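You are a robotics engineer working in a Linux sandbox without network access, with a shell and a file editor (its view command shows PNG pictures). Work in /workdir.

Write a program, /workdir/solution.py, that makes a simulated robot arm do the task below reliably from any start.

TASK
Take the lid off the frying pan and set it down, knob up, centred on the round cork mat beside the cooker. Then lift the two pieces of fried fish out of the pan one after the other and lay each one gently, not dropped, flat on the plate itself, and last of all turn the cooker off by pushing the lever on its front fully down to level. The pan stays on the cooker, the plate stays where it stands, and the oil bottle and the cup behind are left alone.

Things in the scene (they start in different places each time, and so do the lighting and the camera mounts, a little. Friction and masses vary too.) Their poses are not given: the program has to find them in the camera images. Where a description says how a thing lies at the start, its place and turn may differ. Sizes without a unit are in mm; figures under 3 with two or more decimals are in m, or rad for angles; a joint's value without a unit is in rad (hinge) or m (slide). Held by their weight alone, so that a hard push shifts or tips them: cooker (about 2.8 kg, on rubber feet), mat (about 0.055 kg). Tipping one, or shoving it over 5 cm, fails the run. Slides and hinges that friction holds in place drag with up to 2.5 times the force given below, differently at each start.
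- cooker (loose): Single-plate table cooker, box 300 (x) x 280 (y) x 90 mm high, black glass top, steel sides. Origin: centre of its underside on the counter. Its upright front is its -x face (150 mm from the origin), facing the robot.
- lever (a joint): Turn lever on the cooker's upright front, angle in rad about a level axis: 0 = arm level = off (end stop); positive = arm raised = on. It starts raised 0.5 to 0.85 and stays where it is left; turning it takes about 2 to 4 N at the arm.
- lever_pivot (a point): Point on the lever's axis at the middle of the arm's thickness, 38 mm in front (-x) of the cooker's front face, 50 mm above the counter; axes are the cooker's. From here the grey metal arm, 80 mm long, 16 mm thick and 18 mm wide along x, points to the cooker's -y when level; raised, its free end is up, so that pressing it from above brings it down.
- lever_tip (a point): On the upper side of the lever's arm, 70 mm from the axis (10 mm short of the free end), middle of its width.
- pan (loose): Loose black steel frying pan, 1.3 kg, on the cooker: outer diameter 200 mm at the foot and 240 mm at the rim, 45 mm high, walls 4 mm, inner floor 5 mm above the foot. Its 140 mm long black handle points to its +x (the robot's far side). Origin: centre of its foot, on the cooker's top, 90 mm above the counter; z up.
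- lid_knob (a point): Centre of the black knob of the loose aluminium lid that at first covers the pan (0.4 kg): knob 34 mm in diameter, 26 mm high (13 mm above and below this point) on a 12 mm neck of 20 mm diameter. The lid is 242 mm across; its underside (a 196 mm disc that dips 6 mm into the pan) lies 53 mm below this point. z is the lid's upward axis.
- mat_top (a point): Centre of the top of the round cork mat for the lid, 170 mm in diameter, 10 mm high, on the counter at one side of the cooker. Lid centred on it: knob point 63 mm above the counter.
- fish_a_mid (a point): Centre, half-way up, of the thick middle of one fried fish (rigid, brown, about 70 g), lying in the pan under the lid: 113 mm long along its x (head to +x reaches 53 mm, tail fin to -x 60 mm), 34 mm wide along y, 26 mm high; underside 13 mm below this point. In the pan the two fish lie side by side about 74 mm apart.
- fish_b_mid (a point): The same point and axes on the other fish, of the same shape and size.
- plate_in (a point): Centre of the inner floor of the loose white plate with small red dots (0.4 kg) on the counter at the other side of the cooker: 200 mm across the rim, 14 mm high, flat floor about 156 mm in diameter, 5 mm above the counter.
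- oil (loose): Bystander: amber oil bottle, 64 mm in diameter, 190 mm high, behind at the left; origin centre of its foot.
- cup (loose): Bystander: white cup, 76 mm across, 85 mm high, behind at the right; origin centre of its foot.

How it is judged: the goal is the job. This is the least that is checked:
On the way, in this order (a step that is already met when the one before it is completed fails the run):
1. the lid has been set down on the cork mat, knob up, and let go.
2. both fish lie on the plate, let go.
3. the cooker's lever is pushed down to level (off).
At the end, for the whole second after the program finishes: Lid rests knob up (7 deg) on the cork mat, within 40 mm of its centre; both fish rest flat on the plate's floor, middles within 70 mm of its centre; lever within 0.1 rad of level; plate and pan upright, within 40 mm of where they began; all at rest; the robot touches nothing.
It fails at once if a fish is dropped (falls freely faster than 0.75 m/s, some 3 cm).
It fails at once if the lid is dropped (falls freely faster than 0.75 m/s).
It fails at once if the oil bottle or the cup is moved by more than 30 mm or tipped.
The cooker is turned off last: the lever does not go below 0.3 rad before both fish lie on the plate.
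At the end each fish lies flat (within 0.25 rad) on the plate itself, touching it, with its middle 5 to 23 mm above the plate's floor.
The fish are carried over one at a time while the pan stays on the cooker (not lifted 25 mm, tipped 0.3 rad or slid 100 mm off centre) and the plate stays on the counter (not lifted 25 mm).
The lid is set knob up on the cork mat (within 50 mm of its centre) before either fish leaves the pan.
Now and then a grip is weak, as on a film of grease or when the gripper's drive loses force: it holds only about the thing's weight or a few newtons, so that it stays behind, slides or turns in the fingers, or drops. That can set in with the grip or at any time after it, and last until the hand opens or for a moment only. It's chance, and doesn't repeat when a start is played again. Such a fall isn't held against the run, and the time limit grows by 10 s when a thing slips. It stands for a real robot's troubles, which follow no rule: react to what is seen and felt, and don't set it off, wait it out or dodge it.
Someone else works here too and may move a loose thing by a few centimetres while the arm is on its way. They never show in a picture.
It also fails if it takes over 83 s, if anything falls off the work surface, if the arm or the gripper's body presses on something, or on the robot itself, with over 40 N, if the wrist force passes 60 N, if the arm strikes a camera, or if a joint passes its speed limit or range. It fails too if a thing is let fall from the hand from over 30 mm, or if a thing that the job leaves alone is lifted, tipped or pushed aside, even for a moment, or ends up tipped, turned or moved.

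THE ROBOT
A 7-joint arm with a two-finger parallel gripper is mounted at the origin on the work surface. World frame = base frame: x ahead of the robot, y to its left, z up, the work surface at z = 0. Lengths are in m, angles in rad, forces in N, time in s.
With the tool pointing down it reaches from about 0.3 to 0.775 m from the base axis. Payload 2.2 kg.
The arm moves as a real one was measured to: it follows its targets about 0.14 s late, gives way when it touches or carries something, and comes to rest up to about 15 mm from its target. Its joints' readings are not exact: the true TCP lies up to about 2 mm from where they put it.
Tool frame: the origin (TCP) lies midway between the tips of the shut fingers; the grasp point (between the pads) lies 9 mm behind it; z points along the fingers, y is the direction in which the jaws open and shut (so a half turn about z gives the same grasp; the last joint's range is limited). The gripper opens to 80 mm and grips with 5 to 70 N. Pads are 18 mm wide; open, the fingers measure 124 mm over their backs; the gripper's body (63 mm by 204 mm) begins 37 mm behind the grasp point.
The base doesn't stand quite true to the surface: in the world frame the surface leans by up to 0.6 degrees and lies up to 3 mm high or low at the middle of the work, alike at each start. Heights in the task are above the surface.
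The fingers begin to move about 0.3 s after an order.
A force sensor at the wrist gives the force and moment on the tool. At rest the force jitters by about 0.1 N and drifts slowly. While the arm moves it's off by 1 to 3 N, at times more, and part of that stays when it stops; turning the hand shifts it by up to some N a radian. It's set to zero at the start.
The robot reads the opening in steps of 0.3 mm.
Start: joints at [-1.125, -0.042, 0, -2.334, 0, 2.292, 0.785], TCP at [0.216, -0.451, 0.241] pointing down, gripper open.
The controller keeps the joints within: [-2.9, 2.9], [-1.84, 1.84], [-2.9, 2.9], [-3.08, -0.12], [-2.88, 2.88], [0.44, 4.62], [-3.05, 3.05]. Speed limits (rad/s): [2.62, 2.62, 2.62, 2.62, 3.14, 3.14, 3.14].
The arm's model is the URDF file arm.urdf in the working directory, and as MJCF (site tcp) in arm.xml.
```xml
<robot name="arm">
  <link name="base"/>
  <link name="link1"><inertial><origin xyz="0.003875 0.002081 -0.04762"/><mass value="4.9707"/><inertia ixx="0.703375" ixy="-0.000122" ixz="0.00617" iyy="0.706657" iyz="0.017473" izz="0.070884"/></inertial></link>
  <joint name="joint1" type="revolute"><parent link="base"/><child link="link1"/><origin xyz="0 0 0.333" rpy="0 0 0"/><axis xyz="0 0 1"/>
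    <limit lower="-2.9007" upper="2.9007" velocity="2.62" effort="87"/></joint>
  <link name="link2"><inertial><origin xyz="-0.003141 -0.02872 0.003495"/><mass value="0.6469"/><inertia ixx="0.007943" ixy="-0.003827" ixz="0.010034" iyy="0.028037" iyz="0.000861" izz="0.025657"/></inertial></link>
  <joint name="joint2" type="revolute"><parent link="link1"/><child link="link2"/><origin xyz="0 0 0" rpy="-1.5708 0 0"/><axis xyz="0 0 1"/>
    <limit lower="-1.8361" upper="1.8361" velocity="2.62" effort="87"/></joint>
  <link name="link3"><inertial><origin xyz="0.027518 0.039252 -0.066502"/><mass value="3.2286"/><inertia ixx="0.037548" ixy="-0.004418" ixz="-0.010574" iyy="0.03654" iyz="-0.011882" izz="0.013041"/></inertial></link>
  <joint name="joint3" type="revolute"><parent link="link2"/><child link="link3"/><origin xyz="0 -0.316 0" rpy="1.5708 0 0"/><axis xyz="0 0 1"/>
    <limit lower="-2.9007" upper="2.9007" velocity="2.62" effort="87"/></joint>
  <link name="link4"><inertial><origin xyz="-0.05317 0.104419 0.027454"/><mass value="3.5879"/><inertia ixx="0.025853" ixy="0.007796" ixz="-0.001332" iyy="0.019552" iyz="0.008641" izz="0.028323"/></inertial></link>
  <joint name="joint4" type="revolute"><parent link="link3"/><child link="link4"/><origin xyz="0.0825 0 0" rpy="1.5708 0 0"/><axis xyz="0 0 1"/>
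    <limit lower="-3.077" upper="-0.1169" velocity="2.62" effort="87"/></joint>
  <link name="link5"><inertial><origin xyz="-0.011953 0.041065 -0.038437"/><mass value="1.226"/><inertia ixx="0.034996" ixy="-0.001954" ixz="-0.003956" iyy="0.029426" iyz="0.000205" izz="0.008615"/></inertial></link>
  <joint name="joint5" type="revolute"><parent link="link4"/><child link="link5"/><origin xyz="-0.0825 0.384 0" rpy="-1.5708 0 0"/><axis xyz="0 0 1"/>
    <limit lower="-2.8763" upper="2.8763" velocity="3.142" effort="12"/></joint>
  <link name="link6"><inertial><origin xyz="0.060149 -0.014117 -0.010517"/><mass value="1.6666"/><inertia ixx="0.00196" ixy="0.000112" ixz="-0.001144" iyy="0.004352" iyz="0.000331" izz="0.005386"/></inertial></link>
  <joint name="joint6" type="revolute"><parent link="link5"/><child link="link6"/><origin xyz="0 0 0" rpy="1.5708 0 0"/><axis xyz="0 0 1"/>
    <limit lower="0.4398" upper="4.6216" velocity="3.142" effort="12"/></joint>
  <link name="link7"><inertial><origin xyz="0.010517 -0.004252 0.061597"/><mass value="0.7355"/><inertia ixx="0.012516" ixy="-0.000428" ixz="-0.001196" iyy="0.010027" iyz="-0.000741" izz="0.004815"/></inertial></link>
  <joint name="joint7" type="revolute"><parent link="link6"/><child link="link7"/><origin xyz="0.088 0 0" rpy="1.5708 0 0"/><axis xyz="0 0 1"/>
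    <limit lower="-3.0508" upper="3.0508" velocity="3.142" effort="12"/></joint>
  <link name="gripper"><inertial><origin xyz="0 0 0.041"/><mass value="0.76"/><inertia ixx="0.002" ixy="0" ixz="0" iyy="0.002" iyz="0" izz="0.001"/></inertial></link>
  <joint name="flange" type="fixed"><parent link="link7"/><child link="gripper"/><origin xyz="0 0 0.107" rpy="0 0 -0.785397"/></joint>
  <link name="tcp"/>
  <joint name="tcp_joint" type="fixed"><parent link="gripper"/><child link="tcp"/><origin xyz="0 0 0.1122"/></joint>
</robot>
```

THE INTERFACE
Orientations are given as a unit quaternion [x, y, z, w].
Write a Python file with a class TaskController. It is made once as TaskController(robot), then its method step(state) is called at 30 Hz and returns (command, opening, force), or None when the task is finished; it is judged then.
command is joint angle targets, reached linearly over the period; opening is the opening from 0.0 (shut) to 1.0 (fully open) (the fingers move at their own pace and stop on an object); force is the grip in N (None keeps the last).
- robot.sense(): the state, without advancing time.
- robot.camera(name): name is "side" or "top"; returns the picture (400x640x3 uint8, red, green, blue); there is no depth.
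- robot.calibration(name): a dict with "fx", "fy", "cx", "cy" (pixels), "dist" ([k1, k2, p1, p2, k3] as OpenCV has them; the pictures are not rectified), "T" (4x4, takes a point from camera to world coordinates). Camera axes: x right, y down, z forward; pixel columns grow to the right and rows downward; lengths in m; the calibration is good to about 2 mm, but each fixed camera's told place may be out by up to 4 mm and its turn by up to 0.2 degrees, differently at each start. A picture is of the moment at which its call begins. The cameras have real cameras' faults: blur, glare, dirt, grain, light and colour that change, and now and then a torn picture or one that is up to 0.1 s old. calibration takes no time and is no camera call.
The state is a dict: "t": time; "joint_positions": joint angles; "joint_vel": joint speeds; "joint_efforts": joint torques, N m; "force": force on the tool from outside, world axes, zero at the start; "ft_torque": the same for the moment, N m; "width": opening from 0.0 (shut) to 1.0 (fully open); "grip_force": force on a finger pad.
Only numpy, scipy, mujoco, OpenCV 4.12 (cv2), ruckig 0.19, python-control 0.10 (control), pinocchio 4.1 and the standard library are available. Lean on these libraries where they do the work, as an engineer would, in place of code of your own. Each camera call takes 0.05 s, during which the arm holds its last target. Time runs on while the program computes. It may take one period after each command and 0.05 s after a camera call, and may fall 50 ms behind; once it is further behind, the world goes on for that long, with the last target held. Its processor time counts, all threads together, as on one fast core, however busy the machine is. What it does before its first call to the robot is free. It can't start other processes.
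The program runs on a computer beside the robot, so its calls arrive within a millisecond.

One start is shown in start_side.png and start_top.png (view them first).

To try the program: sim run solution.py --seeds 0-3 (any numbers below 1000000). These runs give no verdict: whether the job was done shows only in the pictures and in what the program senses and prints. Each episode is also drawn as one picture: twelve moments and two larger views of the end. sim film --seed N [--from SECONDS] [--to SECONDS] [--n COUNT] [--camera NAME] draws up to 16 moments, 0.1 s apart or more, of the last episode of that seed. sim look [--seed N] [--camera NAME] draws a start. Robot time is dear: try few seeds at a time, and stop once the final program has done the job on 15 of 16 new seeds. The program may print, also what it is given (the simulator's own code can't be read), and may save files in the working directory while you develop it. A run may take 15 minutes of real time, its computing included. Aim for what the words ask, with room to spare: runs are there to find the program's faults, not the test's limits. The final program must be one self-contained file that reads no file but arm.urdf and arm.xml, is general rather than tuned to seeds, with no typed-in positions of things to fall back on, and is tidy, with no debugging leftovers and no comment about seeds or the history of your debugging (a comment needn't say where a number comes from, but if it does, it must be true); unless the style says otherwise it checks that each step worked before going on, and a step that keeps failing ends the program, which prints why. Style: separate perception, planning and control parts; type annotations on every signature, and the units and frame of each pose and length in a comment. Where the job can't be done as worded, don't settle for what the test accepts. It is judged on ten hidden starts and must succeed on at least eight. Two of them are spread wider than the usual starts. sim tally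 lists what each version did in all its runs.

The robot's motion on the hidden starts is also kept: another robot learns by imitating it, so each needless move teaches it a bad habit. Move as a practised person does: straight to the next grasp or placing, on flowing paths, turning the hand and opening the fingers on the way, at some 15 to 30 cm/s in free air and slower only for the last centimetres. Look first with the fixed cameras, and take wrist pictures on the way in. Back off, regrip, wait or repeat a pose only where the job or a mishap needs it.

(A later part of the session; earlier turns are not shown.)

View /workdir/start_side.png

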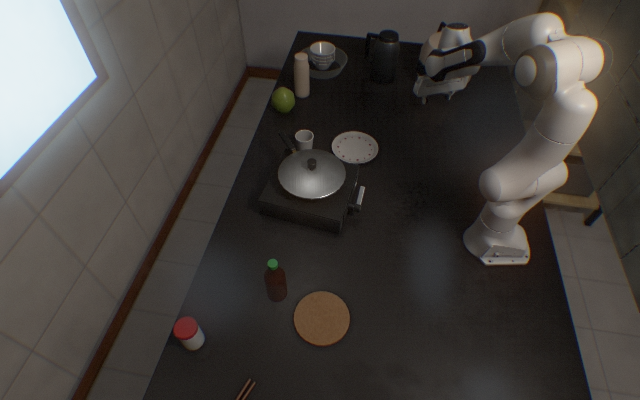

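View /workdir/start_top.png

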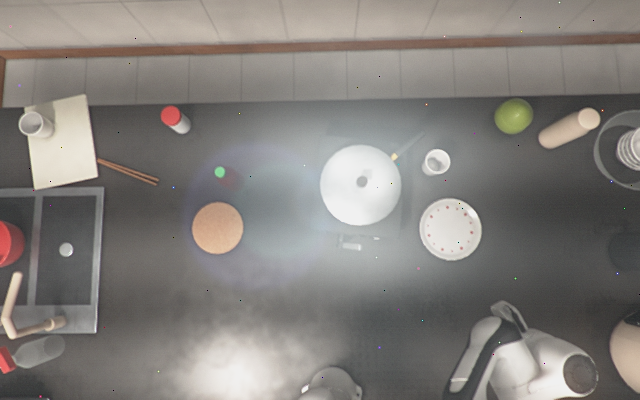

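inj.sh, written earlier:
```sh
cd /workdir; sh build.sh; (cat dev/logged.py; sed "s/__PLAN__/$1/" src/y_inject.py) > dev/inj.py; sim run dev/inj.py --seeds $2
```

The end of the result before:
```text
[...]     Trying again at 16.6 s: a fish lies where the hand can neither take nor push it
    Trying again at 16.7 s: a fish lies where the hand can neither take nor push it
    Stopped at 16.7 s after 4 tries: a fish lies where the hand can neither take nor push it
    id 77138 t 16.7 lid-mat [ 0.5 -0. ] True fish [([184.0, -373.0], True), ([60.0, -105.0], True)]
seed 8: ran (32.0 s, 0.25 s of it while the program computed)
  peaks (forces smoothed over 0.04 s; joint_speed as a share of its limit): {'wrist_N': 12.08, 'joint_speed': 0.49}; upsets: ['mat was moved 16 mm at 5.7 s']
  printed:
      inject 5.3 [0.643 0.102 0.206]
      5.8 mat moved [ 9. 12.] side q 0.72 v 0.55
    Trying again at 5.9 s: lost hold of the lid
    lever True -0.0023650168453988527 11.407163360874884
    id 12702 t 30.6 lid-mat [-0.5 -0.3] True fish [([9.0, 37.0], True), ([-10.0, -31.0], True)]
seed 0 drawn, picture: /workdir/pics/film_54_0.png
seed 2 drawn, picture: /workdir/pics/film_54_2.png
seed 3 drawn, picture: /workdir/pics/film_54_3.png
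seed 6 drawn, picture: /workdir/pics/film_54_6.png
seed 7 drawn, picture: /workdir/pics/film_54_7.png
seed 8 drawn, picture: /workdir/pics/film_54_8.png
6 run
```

```bash
cd /workdir; python dev/pl.py 77138 9 17 | cut -c1-150; cp pics/id.png pics/id2.png; python dev/pl.py 4962 10 24 | cut -c1-150 | grep -v plate; python dev/pl.py 84342 11 27 | grep fish | cut -c1-150;python dev/pl.py 4962 10 24 >/dev/null
```

View /workdir/pics/id2.png

View /workdir/pics/film_54_7.png

View /workdir/pics/film_54_2.png

```text
gaps [(0.0, 0.39), (7.1, 0.33), (11.9, 0.4), (16.2, 0.43)]
9.1 fish side [1.5 1.8 0. ] [ 0.678 -0.049  0.108  0.539  0.     0.   ] q 0.72 v 1.00
9.3 fish side [1.2 2.3 0. ] [ 0.678 -0.049  0.108  0.524  0.     0.   ] q 0.72 v 1.00
9.6 fish side [3.2 5.7 0. ] [ 0.68  -0.045  0.108  0.501  0.     0.   ] q 0.67 v 0.93
11.9 plate top+side [0. 0. 0.] [0.492 0.323 0.013 0.    0.    0.   ] q 0.87 v 2.00
11.9 pan top+side [-0.2 -2.   0. ] [ 0.656 -0.024  0.095  0.     0.     0.   ] q 0.73 v 0.83
11.9 fish top+side [1.8 3.  0. ] [0.643 0.015 0.108 0.329 0.    0.   ] q 0.73 v 1.00
11.9 fish top+side [172.  -65.8   0. ] [ 0.849 -0.117  0.013  1.391  0.     0.   ] q 0.16 v 1.57
11.9 fish top+side [-24.8 -79.2   0. ] [ 0.652 -0.131  0.103  0.614  0.     0.   ] q 0.43 v 0.57
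11.9 fish top+side [-34.7  66.2   0. ] [0.642 0.015 0.108 0.33  0.    0.   ] q 0.73 v 1.00
12.5 fish side [1.5 2.8 0. ] [0.642 0.015 0.108 0.326 0.    0.   ] q 0.73 v 1.00
12.8 fish side [-31.   -8.8   0. ] [0.61  0.003 0.108 0.084 0.    0.   ] q 0.48 v 1.00
14.4 plate top [0.2 0.  0. ] [0.493 0.323 0.013 0.    0.    0.   ] q 0.86 v 0.87
14.9 plate side [0. 0. 0.] [0.492 0.323 0.013 0.    0.    0.   ] q 0.87 v 1.00
15.3 plate side [0. 0. 0.] [0.492 0.323 0.013 0.    0.    0.   ] q 0.87 v 0.87
16.2 plate top+side [0.7 0.  0. ] [0.493 0.323 0.013 0.    0.    0.   ] q 0.87 v 1.10
16.2 pan top+side [-0.5 -1.3  0. ] [ 0.656 -0.023  0.095  0.     0.     0.   ] q 0.77 v 2.00
16.2 fish top+side [ 34.  -65.3   0. ] [ 0.676 -0.051  0.108  0.508  0.     0.   ] q 0.74 v 2.00
16.2 fish top+side [ 26.5 -43.    0. ] [0.552 0.218 0.013 0.748 0.    0.   ] q 0.75 v 1.07
16.2 fish top+side [20.8 81.2  0. ] [0.546 0.342 0.018 1.743 0.    0.   ] q 0.66 v 0.77
16.2 fish top+side [  63.5 -192.2    0. ] [0.589 0.069 0.103 0.352 0.    0.   ] q 0.16 v 2.00
16.2 fish top+side [ 148. -187.    0.] [0.674 0.074 0.108 2.992 0.    0.   ] q 0.18 v 2.00
gaps [(0.0, 0.49), (7.0, 0.33), (12.6, 0.54), (14.5, 0.54), (18.3, 0.43), (22.6, 0.33), (29.6, 0.33)]
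12.6 pan top+side [ 1.  -1.8  0. ] [ 0.677 -0.059  0.095  0.     0.     0.   ] q 0.67 v 1.85
12.6 fish top+side [ 0.5 -0.5  0. ] [ 0.676 -0.022  0.108  0.127  0.     0.   ] q 0.69 v 2.00
12.6 fish top+side [-13.5  33.5   0. ] [0.521 0.182 0.013 0.838 0.    0.   ] q 0.73 v 0.40
12.6 fish top+side [-85.5 202.    0. ] [0.449 0.35  0.018 1.578 0.    0.   ] q 0.49 v 1.37
12.6 fish top+side [  40.  -110.2    0. ] [0.574 0.038 0.103 2.775 0.    0.   ] q 0.08 v 1.37
12.6 fish top+side [ 161.5 -165.2    0. ] [ 0.696 -0.017  0.108  0.015  0.     0.   ] q 0.47 v 2.00
14.5 pan top+side [ 1.  -1.8  0. ] [ 0.677 -0.059  0.095  0.     0.     0.   ] q 0.70 v 2.00
14.5 fish top+side [0.2 0.3 0. ] [ 0.676 -0.021  0.108  0.134  0.     0.   ] q 0.74 v 2.00
14.5 fish top+side [-12.5  34.5   0. ] [0.522 0.183 0.013 0.845 0.    0.   ] q 0.74 v 2.00
14.5 fish top+side [-90.2 175.3   0. ] [0.444 0.324 0.018 1.114 0.    0.   ] q 0.41 v 1.67
14.5 fish top+side [  -0.2 -193.     0. ] [ 0.534 -0.045  0.103  2.857  0.     0.   ] q 0.14 v 2.00
14.5 fish top+side [ 141.2 -169.5    0. ] [ 0.675 -0.021  0.108  0.143  0.     0.   ] q 0.74 v 2.00
15.1 fish top [0.5 0.8 0. ] [0.522 0.184 0.013 0.845 0.    0.   ] q 0.74 v 1.00
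15.6 fish side [-0.7 -0.5  0. ] [0.521 0.182 0.013 0.83  0.    0.   ] q 0.74 v 0.83
15.9 fish side [ 8.5 11.3  0. ] [0.53  0.194 0.013 0.898 0.    0.   ] q 0.66 v 0.73
18.3 pan top+side [ 1.  -1.8  0. ] [ 0.677 -0.059  0.095  0.     0.     0.   ] q 0.69 v 1.93
18.3 fish top+side [ 0.5 -0.3  0. ] [ 0.676 -0.022  0.108  0.127  0.     0.   ] q 0.72 v 2.00
18.3 fish top+side [-6.2  1.5  0. ] [0.517 0.186 0.013 0.785 0.    0.   ] q 0.70 v 0.73
18.3 fish top+side [-74.3 165.5   0. ] [0.449 0.35  0.018 1.631 0.    0.   ] q 0.47 v 1.50
18.3 fish top+side [  60.  -150.8    0. ] [0.583 0.033 0.103 0.336 0.    0.   ] q 0.09 v 1.37
18.3 fish top+side [ 188.5 -197.2    0. ] [ 0.712 -0.013  0.108  0.254  0.     0.   ] q 0.41 v 2.00
22.6 pan top+side [ 1.  -1.7  0. ] [ 0.677 -0.059  0.095  0.     0.     0.   ] q 0.70 v 2.00
22.6 fish top+side [0.2 0.  0. ] [ 0.676 -0.021  0.108  0.127  0.     0.   ] q 0.75 v 2.00
23.5 fish top [ 0.2 -1.3  0. ] [ 0.676 -0.023  0.108  0.112  0.     0.   ] q 0.77 v 1.00
13.2 fish top+side [ 1.5 -0.7  0. ] [0.623 0.005 0.108 2.117 0.    0.   ] q 0.75 v 2.00
13.2 fish top+side [ 51.3 -25.5   0. ] [ 0.605 -0.236  0.013  2.334  0.     0.   ] q 0.70 v 1.03
13.2 fish top+side [-155.5 -186.8    0. ] [ 0.399 -0.397  0.018  1.915  0.     0.   ] q 0.26 v 1.97
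13.2 fish top+side [184. 161.   0.] [ 0.738 -0.049  0.103  1.765  0.     0.   ] q 0.26 v 2.00
13.2 fish top+side [ 69. 215.   0.] [0.623 0.005 0.108 2.116 0.    0.   ] q 0.75 v 2.00
13.8 fish side [-11.8  19.5   0. ] [0.611 0.024 0.108 1.996 0.    0.   ] q 0.54 v 1.00
14.3 fish top [ 26.8 -28.2   0. ] [ 0.65  -0.024  0.108  2.361  0.     0.   ] q 0.46 v 1.00
14.5 fish side [-12.5  19.5   0. ] [0.611 0.024 0.108 2.019 0.    0.   ] q 0.54 v 1.00
14.8 fish side [-12.   19.8   0. ] [0.611 0.024 0.108 2.011 0.    0.   ] q 0.55 v 1.00
15.0 fish side [-1.5  1.   0. ] [0.622 0.006 0.108 2.101 0.    0.   ] q 0.77 v 0.80
19.2 fish top+side [-49.5 -24.5   0. ] [ 0.572 -0.019  0.108  2.332  0.     0.   ] q 0.17 v 2.00
20.1 fish top [-31.5 -42.5   0. ] [ 0.59  -0.037  0.108  2.39   0.     0.   ] q 0.43 v 1.00
20.6 fish side [-40.5 -52.3   0. ] [ 0.581 -0.046  0.108  2.332  0.     0.   ] q 0.12 v 1.00
21.1 fish top [31.  21.5  0. ] [0.653 0.027 0.108 2.615 0.    0.   ] q 0.43 v 1.00
21.1 fish top [2.5 0.7 0. ] [ 0.445 -0.448  0.018 -1.064  0.     0.   ] q 0.71 v 1.00
21.4 fish side [-44.3 -48.    0. ] [ 0.577 -0.042  0.108  2.325  0.     0.   ] q 0.12 v 1.00
21.6 fish side [-51.8 -37.3   0. ] [ 0.57  -0.031  0.108  2.332  0.     0.   ] q 0.10 v 1.00
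21.9 fish side [-57.8 -38.2   0. ] [ 0.564 -0.032  0.108  2.117  0.     0.   ] q 0.16 v 0.70
24.1 fish top+side [ 4.  -2.3  0. ] [ 0.446 -0.451  0.018 -1.087  0.     0.   ] q 0.74 v 1.00
24.1 fish top+side [-169.  -11.    0.] [ 0.453 -0.005  0.013  1.421  0.     0.   ] q 0.48 v 1.00
24.1 fish top+side [115.5 -63.5   0. ] [ 0.738 -0.058  0.103  1.451  0.     0.   ] q 0.33 v 1.33
24.1 fish top+side [116.5 -49.2   0. ] [ 0.739 -0.043  0.108  1.541  0.     0.   ] q 0.33 v 1.30
26.2 fish top+side [ 6.2 -5.5  0. ] [ 0.449 -0.454  0.018 -1.177  0.     0.   ] q 0.72 v 1.00
26.2 fish top+side [-146.5   23.     0. ] [0.476 0.029 0.013 1.511 0.    0.   ] q 0.36 v 2.00
26.2 fish top+side [108.5 -58.5   0. ] [ 0.731 -0.053  0.103  1.75   0.     0.   ] q 0.25 v 2.00
26.2 fish top+side [107.   51.8   0. ] [0.729 0.058 0.108 1.765 0.    0.   ] q 0.26 v 2.00
26.6 fish top+side [2.  3.5 0. ] [ 0.444 -0.445  0.018 -1.049  0.     0.   ] q 0.75 v 1.00
26.6 fish top+side [-148.3  -13.     0. ] [ 0.474 -0.007  0.013  1.601  0.     0.   ] q 0.35 v 1.83
26.6 fish top+side [106.  -56.7   0. ] [ 0.728 -0.051  0.103  2.042  0.     0.   ] q 0.30 v 2.00
26.6 fish top+side [105.  -56.5   0. ] [ 0.727 -0.051  0.108  2.027  0.     0.   ] q 0.31 v 2.00
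```

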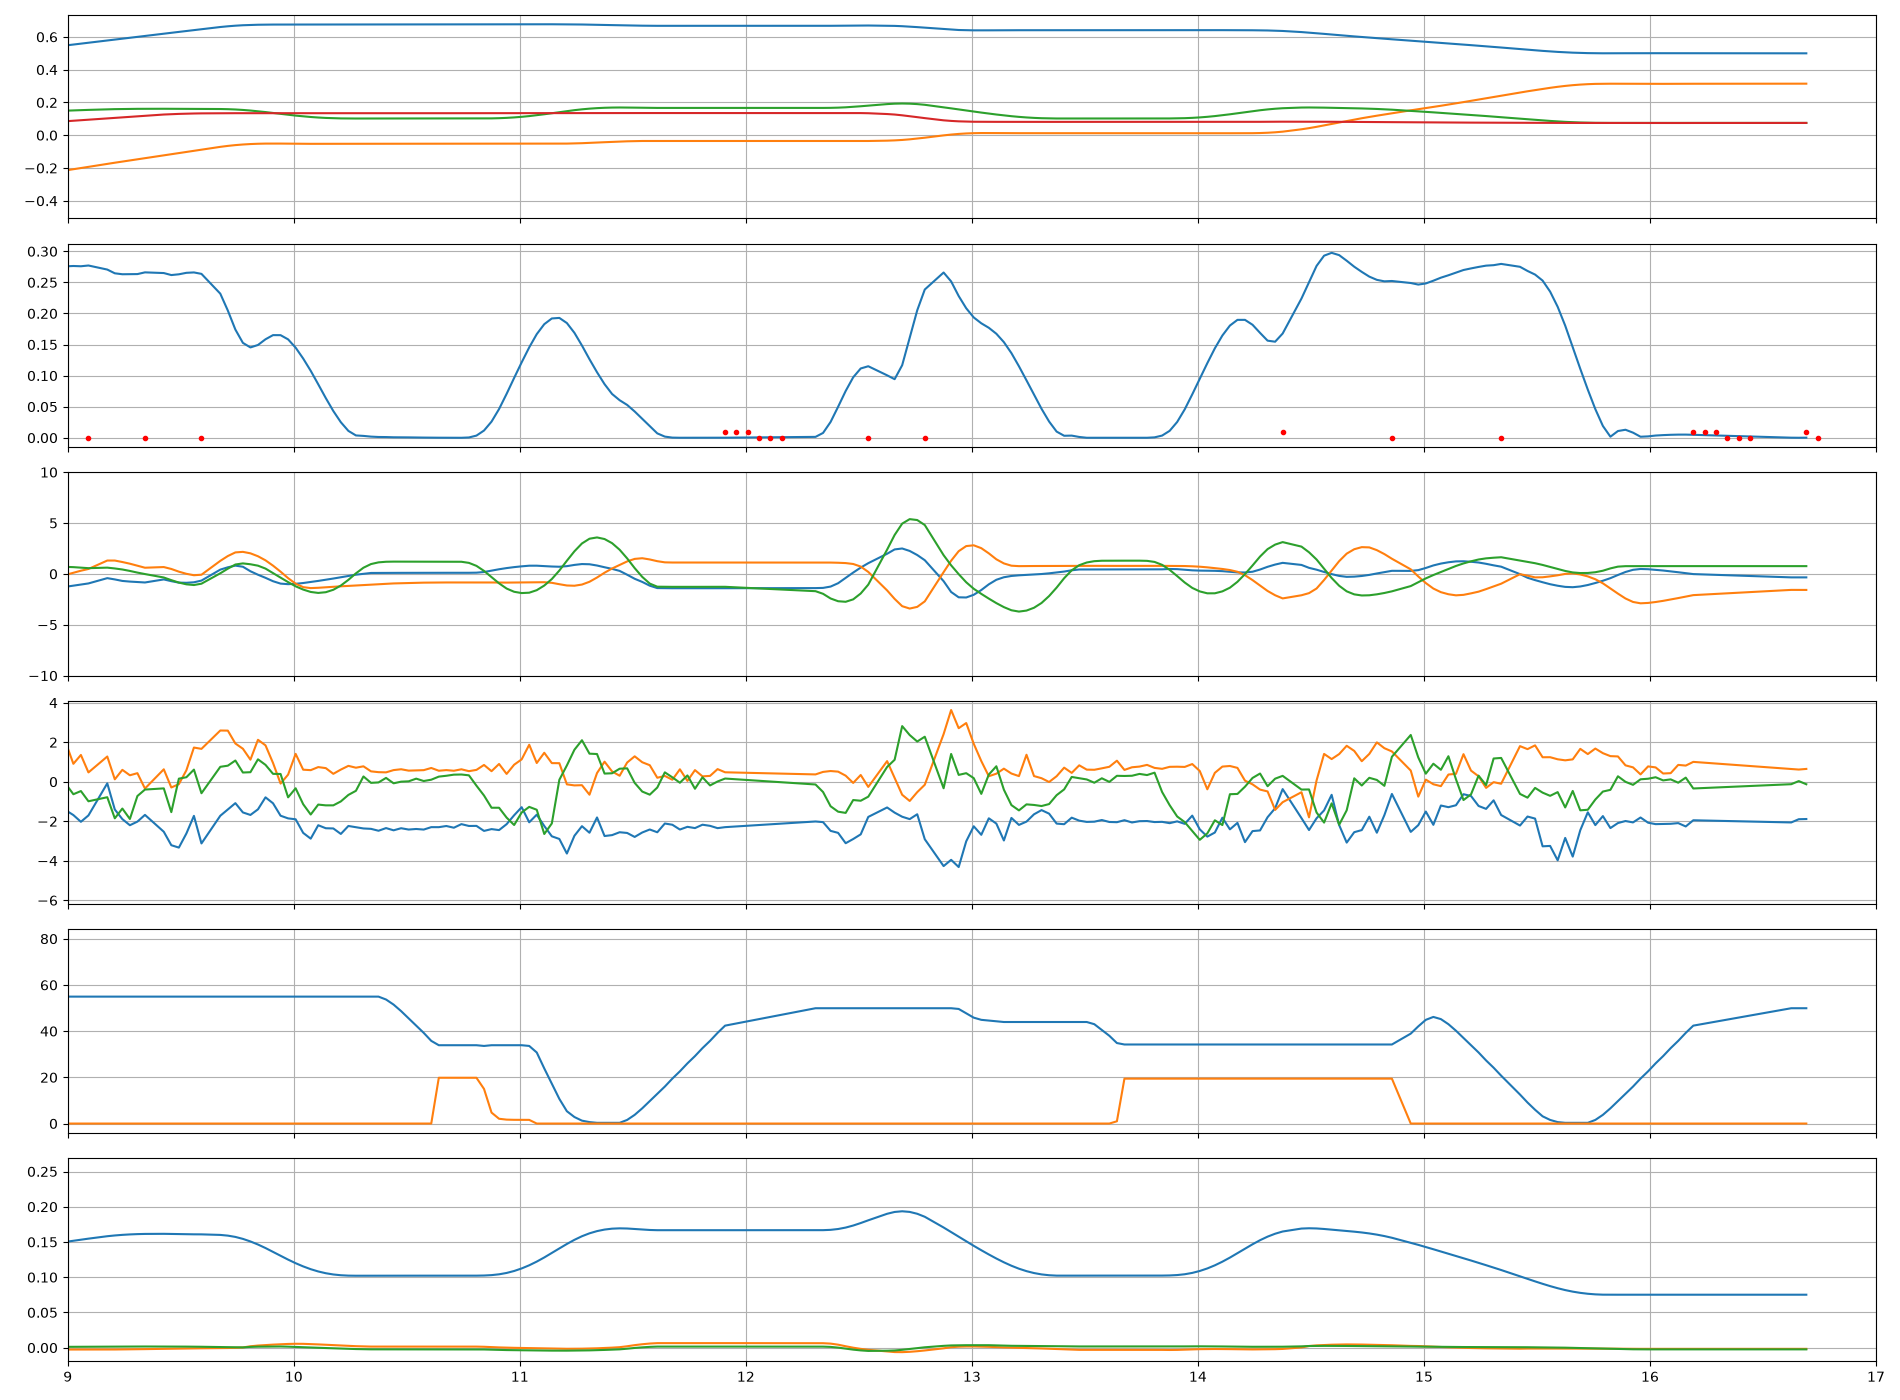

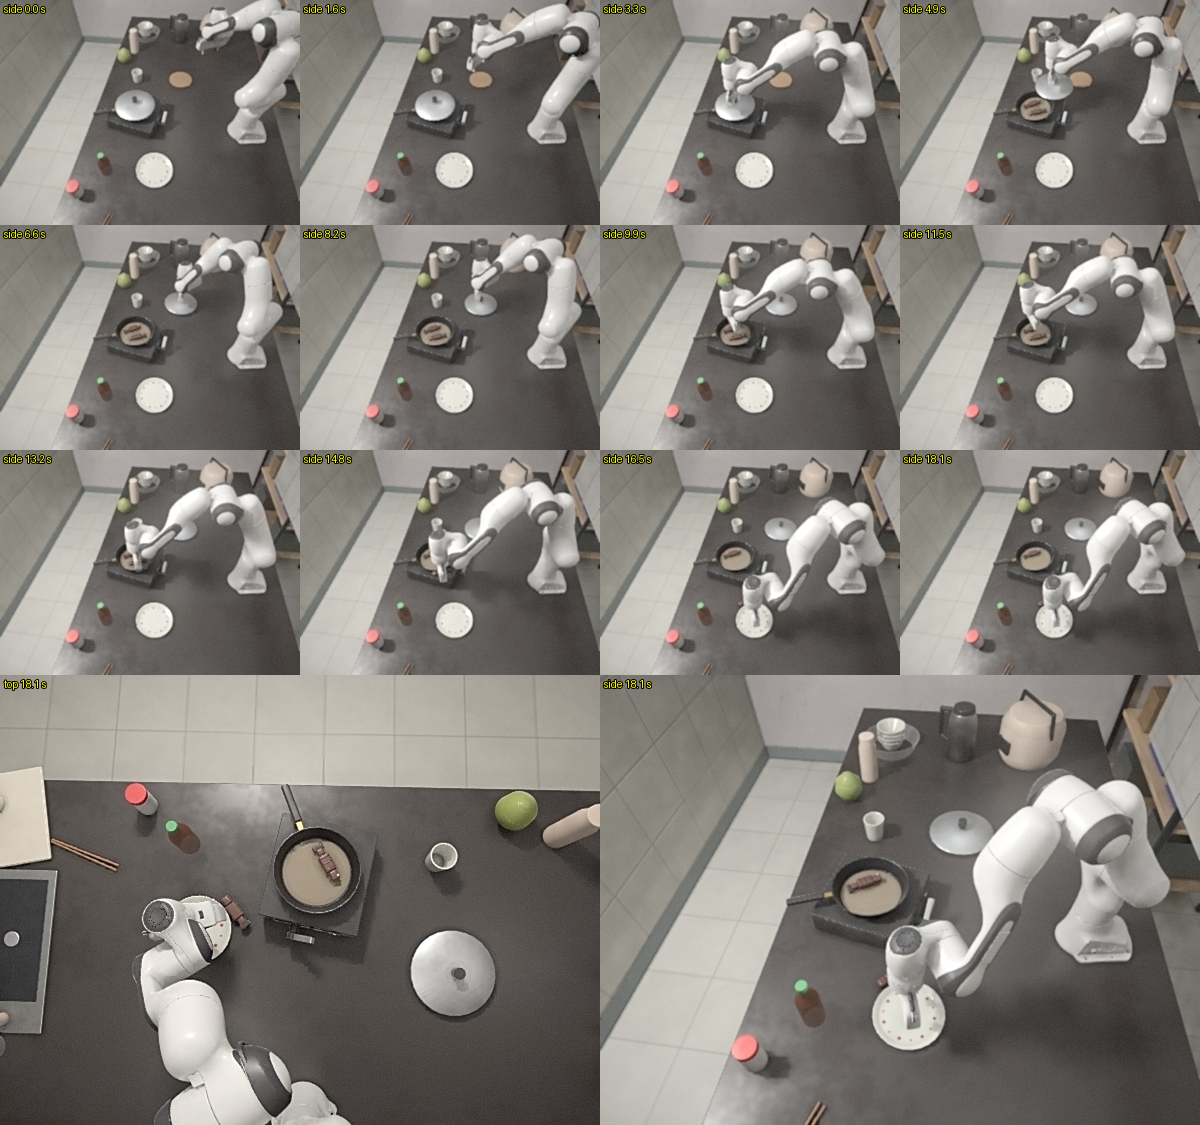

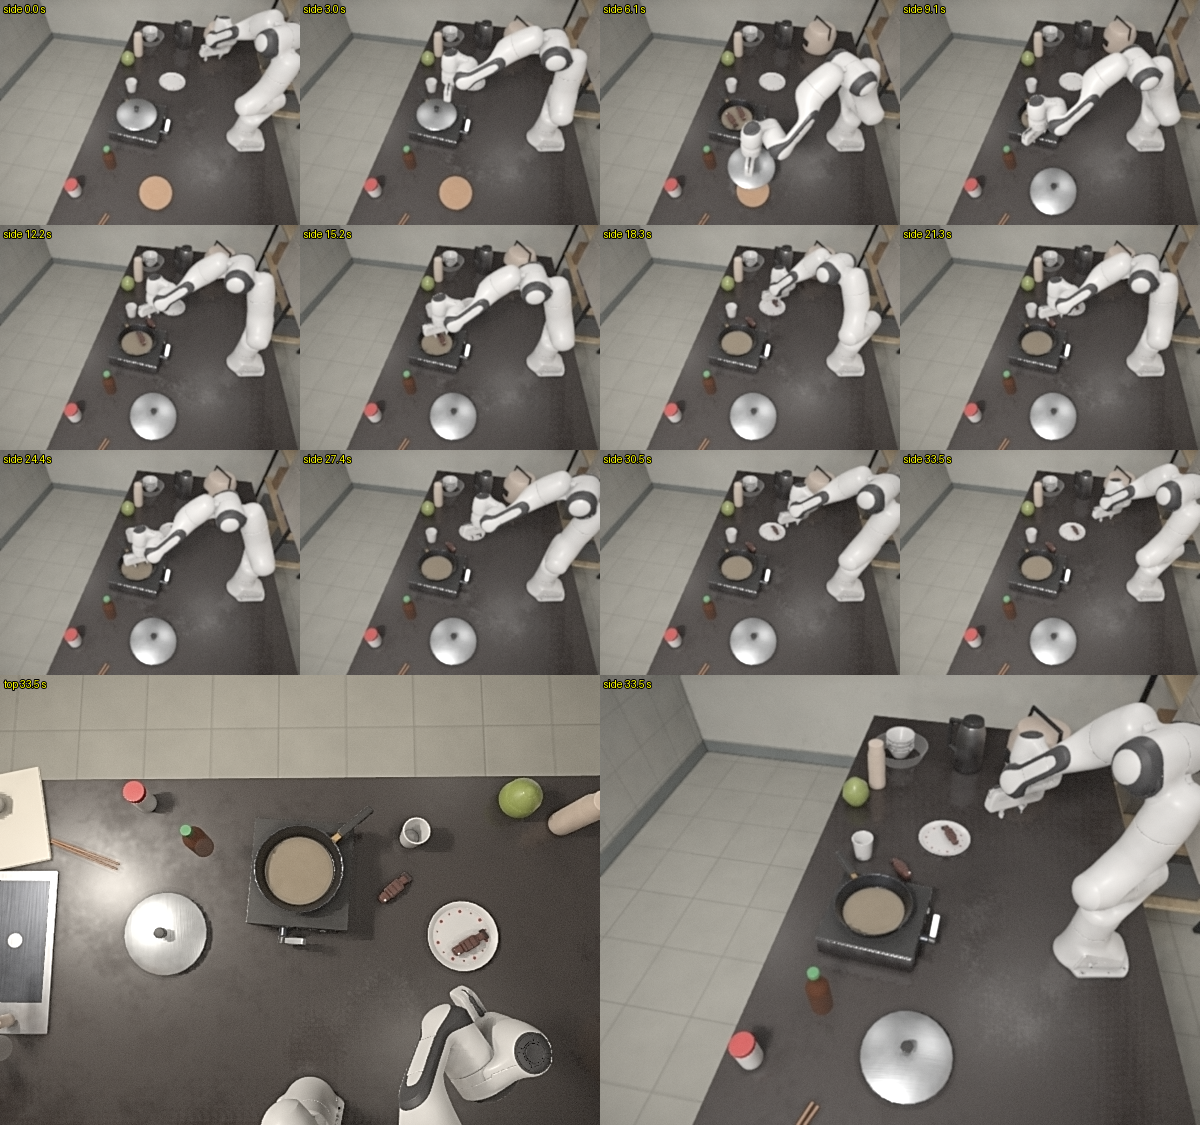

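```bash
cd /workdir; PYTHONPATH=dev python - <<'E'
from ed import Ed
e=Ed('b_perception.py')
e.rep('''    return fit(views, outline, max(peaks, key=lambda peak: peak[0])[1])
''','''    sighting = fit(views, outline, max(peaks, key=lambda peak: peak[0])[1])
    return sighting if not allowed or allowed(sighting.pose[:3]) else replace(sighting, quality=0.0)
''')
e.rep('''            return (scene.ground(points) == floor) & apart''','''            return (np.abs(scene.ground(points) - floor) < 0.003) & apart''') if False else None
e.between('    grid = level_grid(centre, (reach, reach), 0.0, 0.01)','def find_fish_in_pan','''    apart, no_bystander = away_from(taken, 0.026), away_from([place for place, _, _ in scene.bystanders], 0.055)
    grid = level_grid(centre, (reach, reach), 0.0, 0.01)
    sightings = []
    for raised in np.unique(scene.ground(grid[level_distance(grid, centre) < reach]) >= COOKER_TOP):
        def lies_there(points: Array, raised: bool = raised) -> Array:
            return ((scene.ground(points) >= COOKER_TOP) == raised) & apart(points) & no_bystander(points)

        z = (PAN_FLOOR if raised else PLATE_FLOOR / 2) + FISH_HEIGHT / 2
        sightings.append(search(views, FISH, np.r_[centre[:2], z], (reach, reach), turns, lies_there))
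    best = max(sightings, key=lambda sighting: (sighting.found, sighting.quality * min(sighting.in_view, 1.5)))
    return replace(best, pose=np.r_[best.pose[:2], scene.ground(best.pose) + FISH_HEIGHT / 2, best.pose[3:]])


''')
e.rep('''        self.confirmed = self.confirmed or moved or (in_view >= ENOUGH_IN_VIEW and quality > 0.8 * self.outline.least_match)
''','''        if moved or (in_view >= ENOUGH_IN_VIEW and quality > 0.8 * self.outline.least_match):
            self.confirmed = True
''')
e.save()
Ed('a_head.py').rep('dataclass, field','dataclass, field, replace').save()
e=Ed('c_planning.py')
e.rep('''obstacles: Sequence[Obstacle], rise: float,
               end_speed: float) -> Array:
    """Rows of pose and speed (m/s): up by at least `rise` (m), across in a low arc, and down along the tool axis."""''','''obstacles: Sequence[Obstacle], end_speed: float,
               moving_in: bool) -> Array:
    """Rows of pose and speed (m/s): up, across in a low arc, and down along the tool axis.

    A hand that is already moving in on nearly the right place does not go up again.
    """''')
e.rep('rise * (1 - along) + 0.05 * span * arch','0.05 * span * arch')
e.rep('heights + HEAD_ROOM, 0.0).max(axis=(1, 2))','heights, -parts[:, 2].min()).max(axis=(1, 2)) + HEAD_ROOM')
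e.rep('if span < 0.012 and not rise:','if moving_in and span < 0.012:')
e.between('def fish_grasp(','def fish_opening','''def fish_grasp(scene: Scene, fish: Array, near_yaw: float) -> Array:
    """Hand pose that takes a fish with this pose across its middle, with a yaw near `near_yaw` (rad)."""
    z = fish[2] - FISH_HEIGHT / 2 + FISH_GRASP_RISE
    finger_paths = fish[:3] + np.outer((-0.04, -0.02, 0.02, 0.04), heading(fish[3] + np.pi / 2))
    if np.abs(level_distance(finger_paths, scene.plate.pose) - PLATE_RADIUS).min() < 0.012:
        z = max(z, PLATE_TOP + 0.001)  # over the plate's rim
    return make_pose([*fish[:2], z], reachable_yaw(fish[3], fish, near_yaw))


''')
e.rep('''    return float(room_at(fish_grasp(pose, pose[3])[None], hand_parts(0.044), obstacles_round(scene, fish))[0])''','''    obstacles = [obstacle for obstacle in obstacles_round(scene, fish) if obstacle.top > PLATE_TOP]
    return float(room_at(fish_grasp(scene, pose, pose[3])[None], hand_parts(0.044), obstacles)[0])''')
e.rep('-> tuple[Array, Array]:\n    """Hand poses before','-> tuple[Array, Array] | None:\n    """Hand poses before')
e.rep('    raise Mishap("a fish lies where the hand can neither take nor push it")','    return None')
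e.rep('''def fish_placing(scene: Scene, fish: Thing, near: Array) -> Array:
    """Hand pose, close to the pose `near`, that lays the held fish on one half of the plate with room all round."""
    centre = np.r_[scene.plate.pose[:2], PLATE_FLOOR + FISH_GRASP_RISE]''','''def fish_placing(scene: Scene, fish: Thing, rise: float, near: Array) -> Array:
    """Hand pose near a pose that lays a fish, held `rise` (m) above its underside, on a free half of the plate."""
    centre = np.r_[scene.plate.pose[:2], PLATE_FLOOR + rise]''')
e.save()
e=Ed('e_task.py')
e.rep('''        def set_out(rise: float) -> None:
            parts = hand_parts(max(arm.width, opening or 0.0), self.load)
            arm.follow(plan_route(arm.reference.lead, goal(), parts, obstacles_in(self.scene, self.held), rise, end_speed))
''','''        def set_out(moving_in: bool) -> None:
            parts, obstacles = hand_parts(max(arm.width, opening or 0.0), self.load), obstacles_in(self.scene, self.held)
            arm.follow(plan_route(arm.reference.lead, goal(), parts, obstacles, end_speed, moving_in))
''')
e.rep('set_out(0.035 if start[2] < 0.19 else 0.0)','set_out(False)').rep('set_out(0.0)','set_out(True)')
e.rep('''            if self.feel(usual, BUMP_FORCE if under_way else 2 * JAM_FORCE):
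                return False
''','''            if self.feel(usual, BUMP_FORCE if under_way else 2 * JAM_FORCE):
                return False
            if self.held and arm.grip_is_weak and level_distance(arm.reference.lead, start) < 0.04:
                yield from self.put_back(start)
''')
e.rep('''    def settle(self)''','''    def put_back(self, start: Array) -> Steps:
        """Lower a load whose grip has gone weak to where it has just been lifted from (m, world), to take it anew."""
        arm = self.arm
        usual, angles = arm.usual_lift(), arm.reference.lead[3:]
        arm.follow(np.array([np.r_[start[:2], arm.reference.lead[2], angles, FREE_SPEED], np.r_[start, angles, 0.1]]))
        while not arm.resting and not self.feel(usual, BUMP_FORCE):
            yield
        raise Mishap("the grip went weak")

    def settle(self)''')
e.between('    def find_again(','    # ----- Moving','''    def find_again(self, thing: Thing, name: str, finder: Callable[[Sequence[View], float], Sighting]) -> Steps:
        """Find a lost thing with finder(views, reach in m), standing aside only if it cannot be made out from here."""
        sighting = finder(self.look(), 0.18)
        if not sighting.beyond_doubt:
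            yield from self.stand_aside(thing.pose)
            sighting = finder(self.look(), 0.3)
        thing.pose, thing.confirmed = required(sighting, name), True

    def find_lid_again(self) -> Steps:
        def finder(views: Sequence[View], reach: float) -> Sighting:
            self.track(self.scene.mat, views)
            return find_lid(views, self.scene.lid.pose, reach)

        yield from self.find_again(self.scene.lid, "lid", finder)

    def find_fish_again(self, fish: Thing) -> Steps:
        def finder(views: Sequence[View], reach: float) -> Sighting:
            others = [other for other in self.scene.fish if other is not fish and other.confirmed]
            for thing in (self.scene.plate, self.scene.pan, *others):
                self.track(thing, views)
            return find_fish(views, self.scene, fish.pose, reach, [other.pose for other in others])

        yield from self.find_again(fish, "fish", finder)

''')
e.rep('''        start, end = fish_push(self.scene, fish, height, arm.reference.lead[3])
''','''        push = fish_push(self.scene, fish, height, arm.reference.lead[3])
        if push is None:
            return
        start, end = push
''')
e.rep('fish.pose = fish.pose + end - start','fish.pose = fish.pose + np.r_[(end - start)[:2], 0, 0, 0, 0]')
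e.rep('fish_grasp(fish.pose, start_yaw)','fish_grasp(scene, fish.pose, start_yaw)')
e.between('        goal, plate = fish_placing','        yield from self.place(placing','''        rise = arm.reference.lead[2] - fish.pose[2] + FISH_HEIGHT / 2
        goal, plate = fish_placing(scene, fish, rise, arm.reference.lead), scene.plate.pose

        def placing() -> Array:
            return goal if scene.plate.pose is plate else fish_placing(scene, fish, rise, goal + scene.plate.pose - plate)

''')
e.save()
Ed('b_perception.py').rep('centre: Array) -> Sighting:\n    """The lid, fallen near a point (m, world):','centre: Array, reach: float) -> Sighting:\n    """The lid within `reach` (m) of a point (m, world):').rep('(0.18, 0.18), turns','(reach, reach), turns').save()
Ed('d_control.py').rep('''    @property
    def resting''','''    @property
    def grip_is_weak(self) -> bool:
        """Whether the pads press with much less than the ordered force."""
        return self.state["grip_force"] < 0.3 * self.grip

    @property
    def resting''').save()
E
sh inj.sh "{4962:[(2,1.02)],84342:[(2,1.08)],77138:[(2,1.12)],78685:[(3,1.05)],74975:[(3,1.0)],12702:[(2,.95)]}" 0,2,3,6,7,8
```

```text
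seed 0: ran (29.49 s, 0.41 s of it while the program computed)
  peaks (forces smoothed over 0.04 s; joint_speed as a share of its limit): {'wrist_N': 13.87, 'joint_speed': 0.31}
  printed:
    Trying again at 10.7 s: lost hold of the fish
    lever True -0.0027635263512865507 13.011639998211653
    id 4962 t 28.0 lid-mat [0.1 0.3] True fish [([-7.0, 32.0], True), ([5.0, -38.0], True)]
seed 2: ran (31.36 s, 1.41 s of it while the program computed)
  peaks (forces smoothed over 0.04 s; joint_speed as a share of its limit): {'wrist_N': 30.62, 'joint_speed': 0.36}; upsets: ['mat was moved 19 mm at 5.8 s']
  printed:
      6.0 mat moved [17.  -9.3] side q 0.86 v 0.43
      inject 11.6 [0.658 0.014 0.169]
    Trying again at 12.2 s: lost hold of the fish
    Trying again at 16.8 s: the fingers met something short of the grasp
    Trying again at 18.7 s: cannot find the fish in the pictures
      21.2 fish moved [ 0.8 32.5] top q 0.76 v 1.00
      21.4 fish moved [  1.  -34.8] side q 0.72 v 1.00
      21.5 fish moved [-1.5 34. ] top q 0.71 v 1.00
      21.6 fish moved [  2.  -34.5] side q 0.71 v 1.00
      21.8 fish moved [-1.8 37. ] top q 0.73 v 1.00
      21.9 fish moved [  2.7 -35. ] side q 0.71 v 1.00
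    Trying again at 22.6 s: the fingers met something short of the grasp
      25.4 fish moved [ 2.  25.5] top q 0.73 v 1.00
      25.6 fish moved [  0. -32.] side q 0.72 v 1.00
      25.7 fish moved [-3.8 30.2] top q 0.70 v 1.00
      25.9 fish moved [  3.8 -29.5] side q 0.72 v 1.00
    Trying again at 26.4 s: the fingers met something short of the grasp
      29.0 fish moved [-4.2 29.2] top q 0.72 v 1.00
      29.2 fish moved [  4.5 -28.5] side q 0.73 v 1.00
    Stopped at 30.0 s after 4 tries: the fingers met something short of the grasp
    id 84342 t 30.0 lid-mat [-0.6 -0. ] True fish [([153.0, 438.0], True), ([149.0, 353.0], False)]
seed 3: ran (27.21 s, 1.16 s of it while the program computed)
  peaks (forces smoothed over 0.04 s; joint_speed as a share of its limit): {'wrist_N': 20.0, 'joint_speed': 0.43}; upsets: ['mat was moved 25 mm at 1.2 s']
  printed:
      4.5 mat moved [-12.7  22. ] top q 0.73 v 1.00
    Trying again at 10.1 s: lost hold of the fish
    Trying again at 14.6 s: the fingers met something short of the grasp
    Trying again at 18.2 s: the fingers met something short of the grasp
    Trying again at 21.8 s: the fingers met something short of the grasp
    Stopped at 25.8 s after 4 tries: the fingers met something short of the grasp
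    id 74975 t 25.8 lid-mat [-0.5  1. ] True fish [([230.0, -460.0], False), ([267.0, -425.0], True)]
seed 6: ran (34.26 s, 1.49 s of it while the program computed)
  peaks (forces smoothed over 0.04 s; joint_speed as a share of its limit): {'wrist_N': 42.87, 'joint_speed': 0.31}
  printed:
      inject 19.2 [ 0.651 -0.064  0.169]
    Trying again at 19.7 s: lost hold of the fish
    Trying again at 21.9 s: the fingers met something short of the grasp
    Trying again at 25.4 s: the fingers met something short of the grasp
    Trying again at 29.2 s: the fingers met something short of the grasp
    Stopped at 32.9 s after 4 tries: the fingers met something short of the grasp
    id 78685 t 32.9 lid-mat [0.4 0.3] True fish [([147.0, -411.0], False), ([16.0, 29.0], True)]
seed 7: ran (30.8 s, 0.33 s of it while the program computed)
  peaks (forces smoothed over 0.04 s; joint_speed as a share of its limit): {'wrist_N': 12.52, 'joint_speed': 0.56}
  printed:
      inject 12.0 [0.648 0.008 0.168]
    Trying again at 12.5 s: lost hold of the fish
    lever True -0.0024590736529945464 12.576596395253524
    id 77138 t 29.4 lid-mat [-0.1  0.4] True fish [([-34.0, -1.0], True), ([34.0, -19.0], True)]
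seed 8: ran (31.01 s, 0.53 s of it while the program computed)
  peaks (forces smoothed over 0.04 s; joint_speed as a share of its limit): {'wrist_N': 22.02, 'joint_speed': 0.37}; upsets: ['mat was moved 16 mm at 5.6 s']
  printed:
      5.7 mat moved [ 9. 12.] side q 0.70 v 0.53
      inject 12.4 [0.682 0.009 0.169]
    Trying again at 12.8 s: lost hold of the fish
      15.2 fish moved [12.8 10. ] top+side q 0.58 v 2.00
    Trying again at 17.6 s: the fingers met something short of the grasp
    Trying again at 21.8 s: the fingers met something short of the grasp
    Trying again at 25.8 s: the fingers met something short of the grasp
    Stopped at 29.6 s after 4 tries: the fingers met something short of the grasp
    id 12702 t 29.6 lid-mat [-0.8 -0.3] True fish [([313.0, 390.0], True), ([294.0, 350.0], False)]
seed 0 drawn, picture: /workdir/pics/film_60_0.png
seed 2 drawn, picture: /workdir/pics/film_60_2.png
seed 3 drawn, picture: /workdir/pics/film_60_3.png
seed 6 drawn, picture: /workdir/pics/film_60_6.png
seed 7 drawn, picture: /workdir/pics/film_60_7.png
seed 8 drawn, picture: /workdir/pics/film_60_8.png
6 run
```

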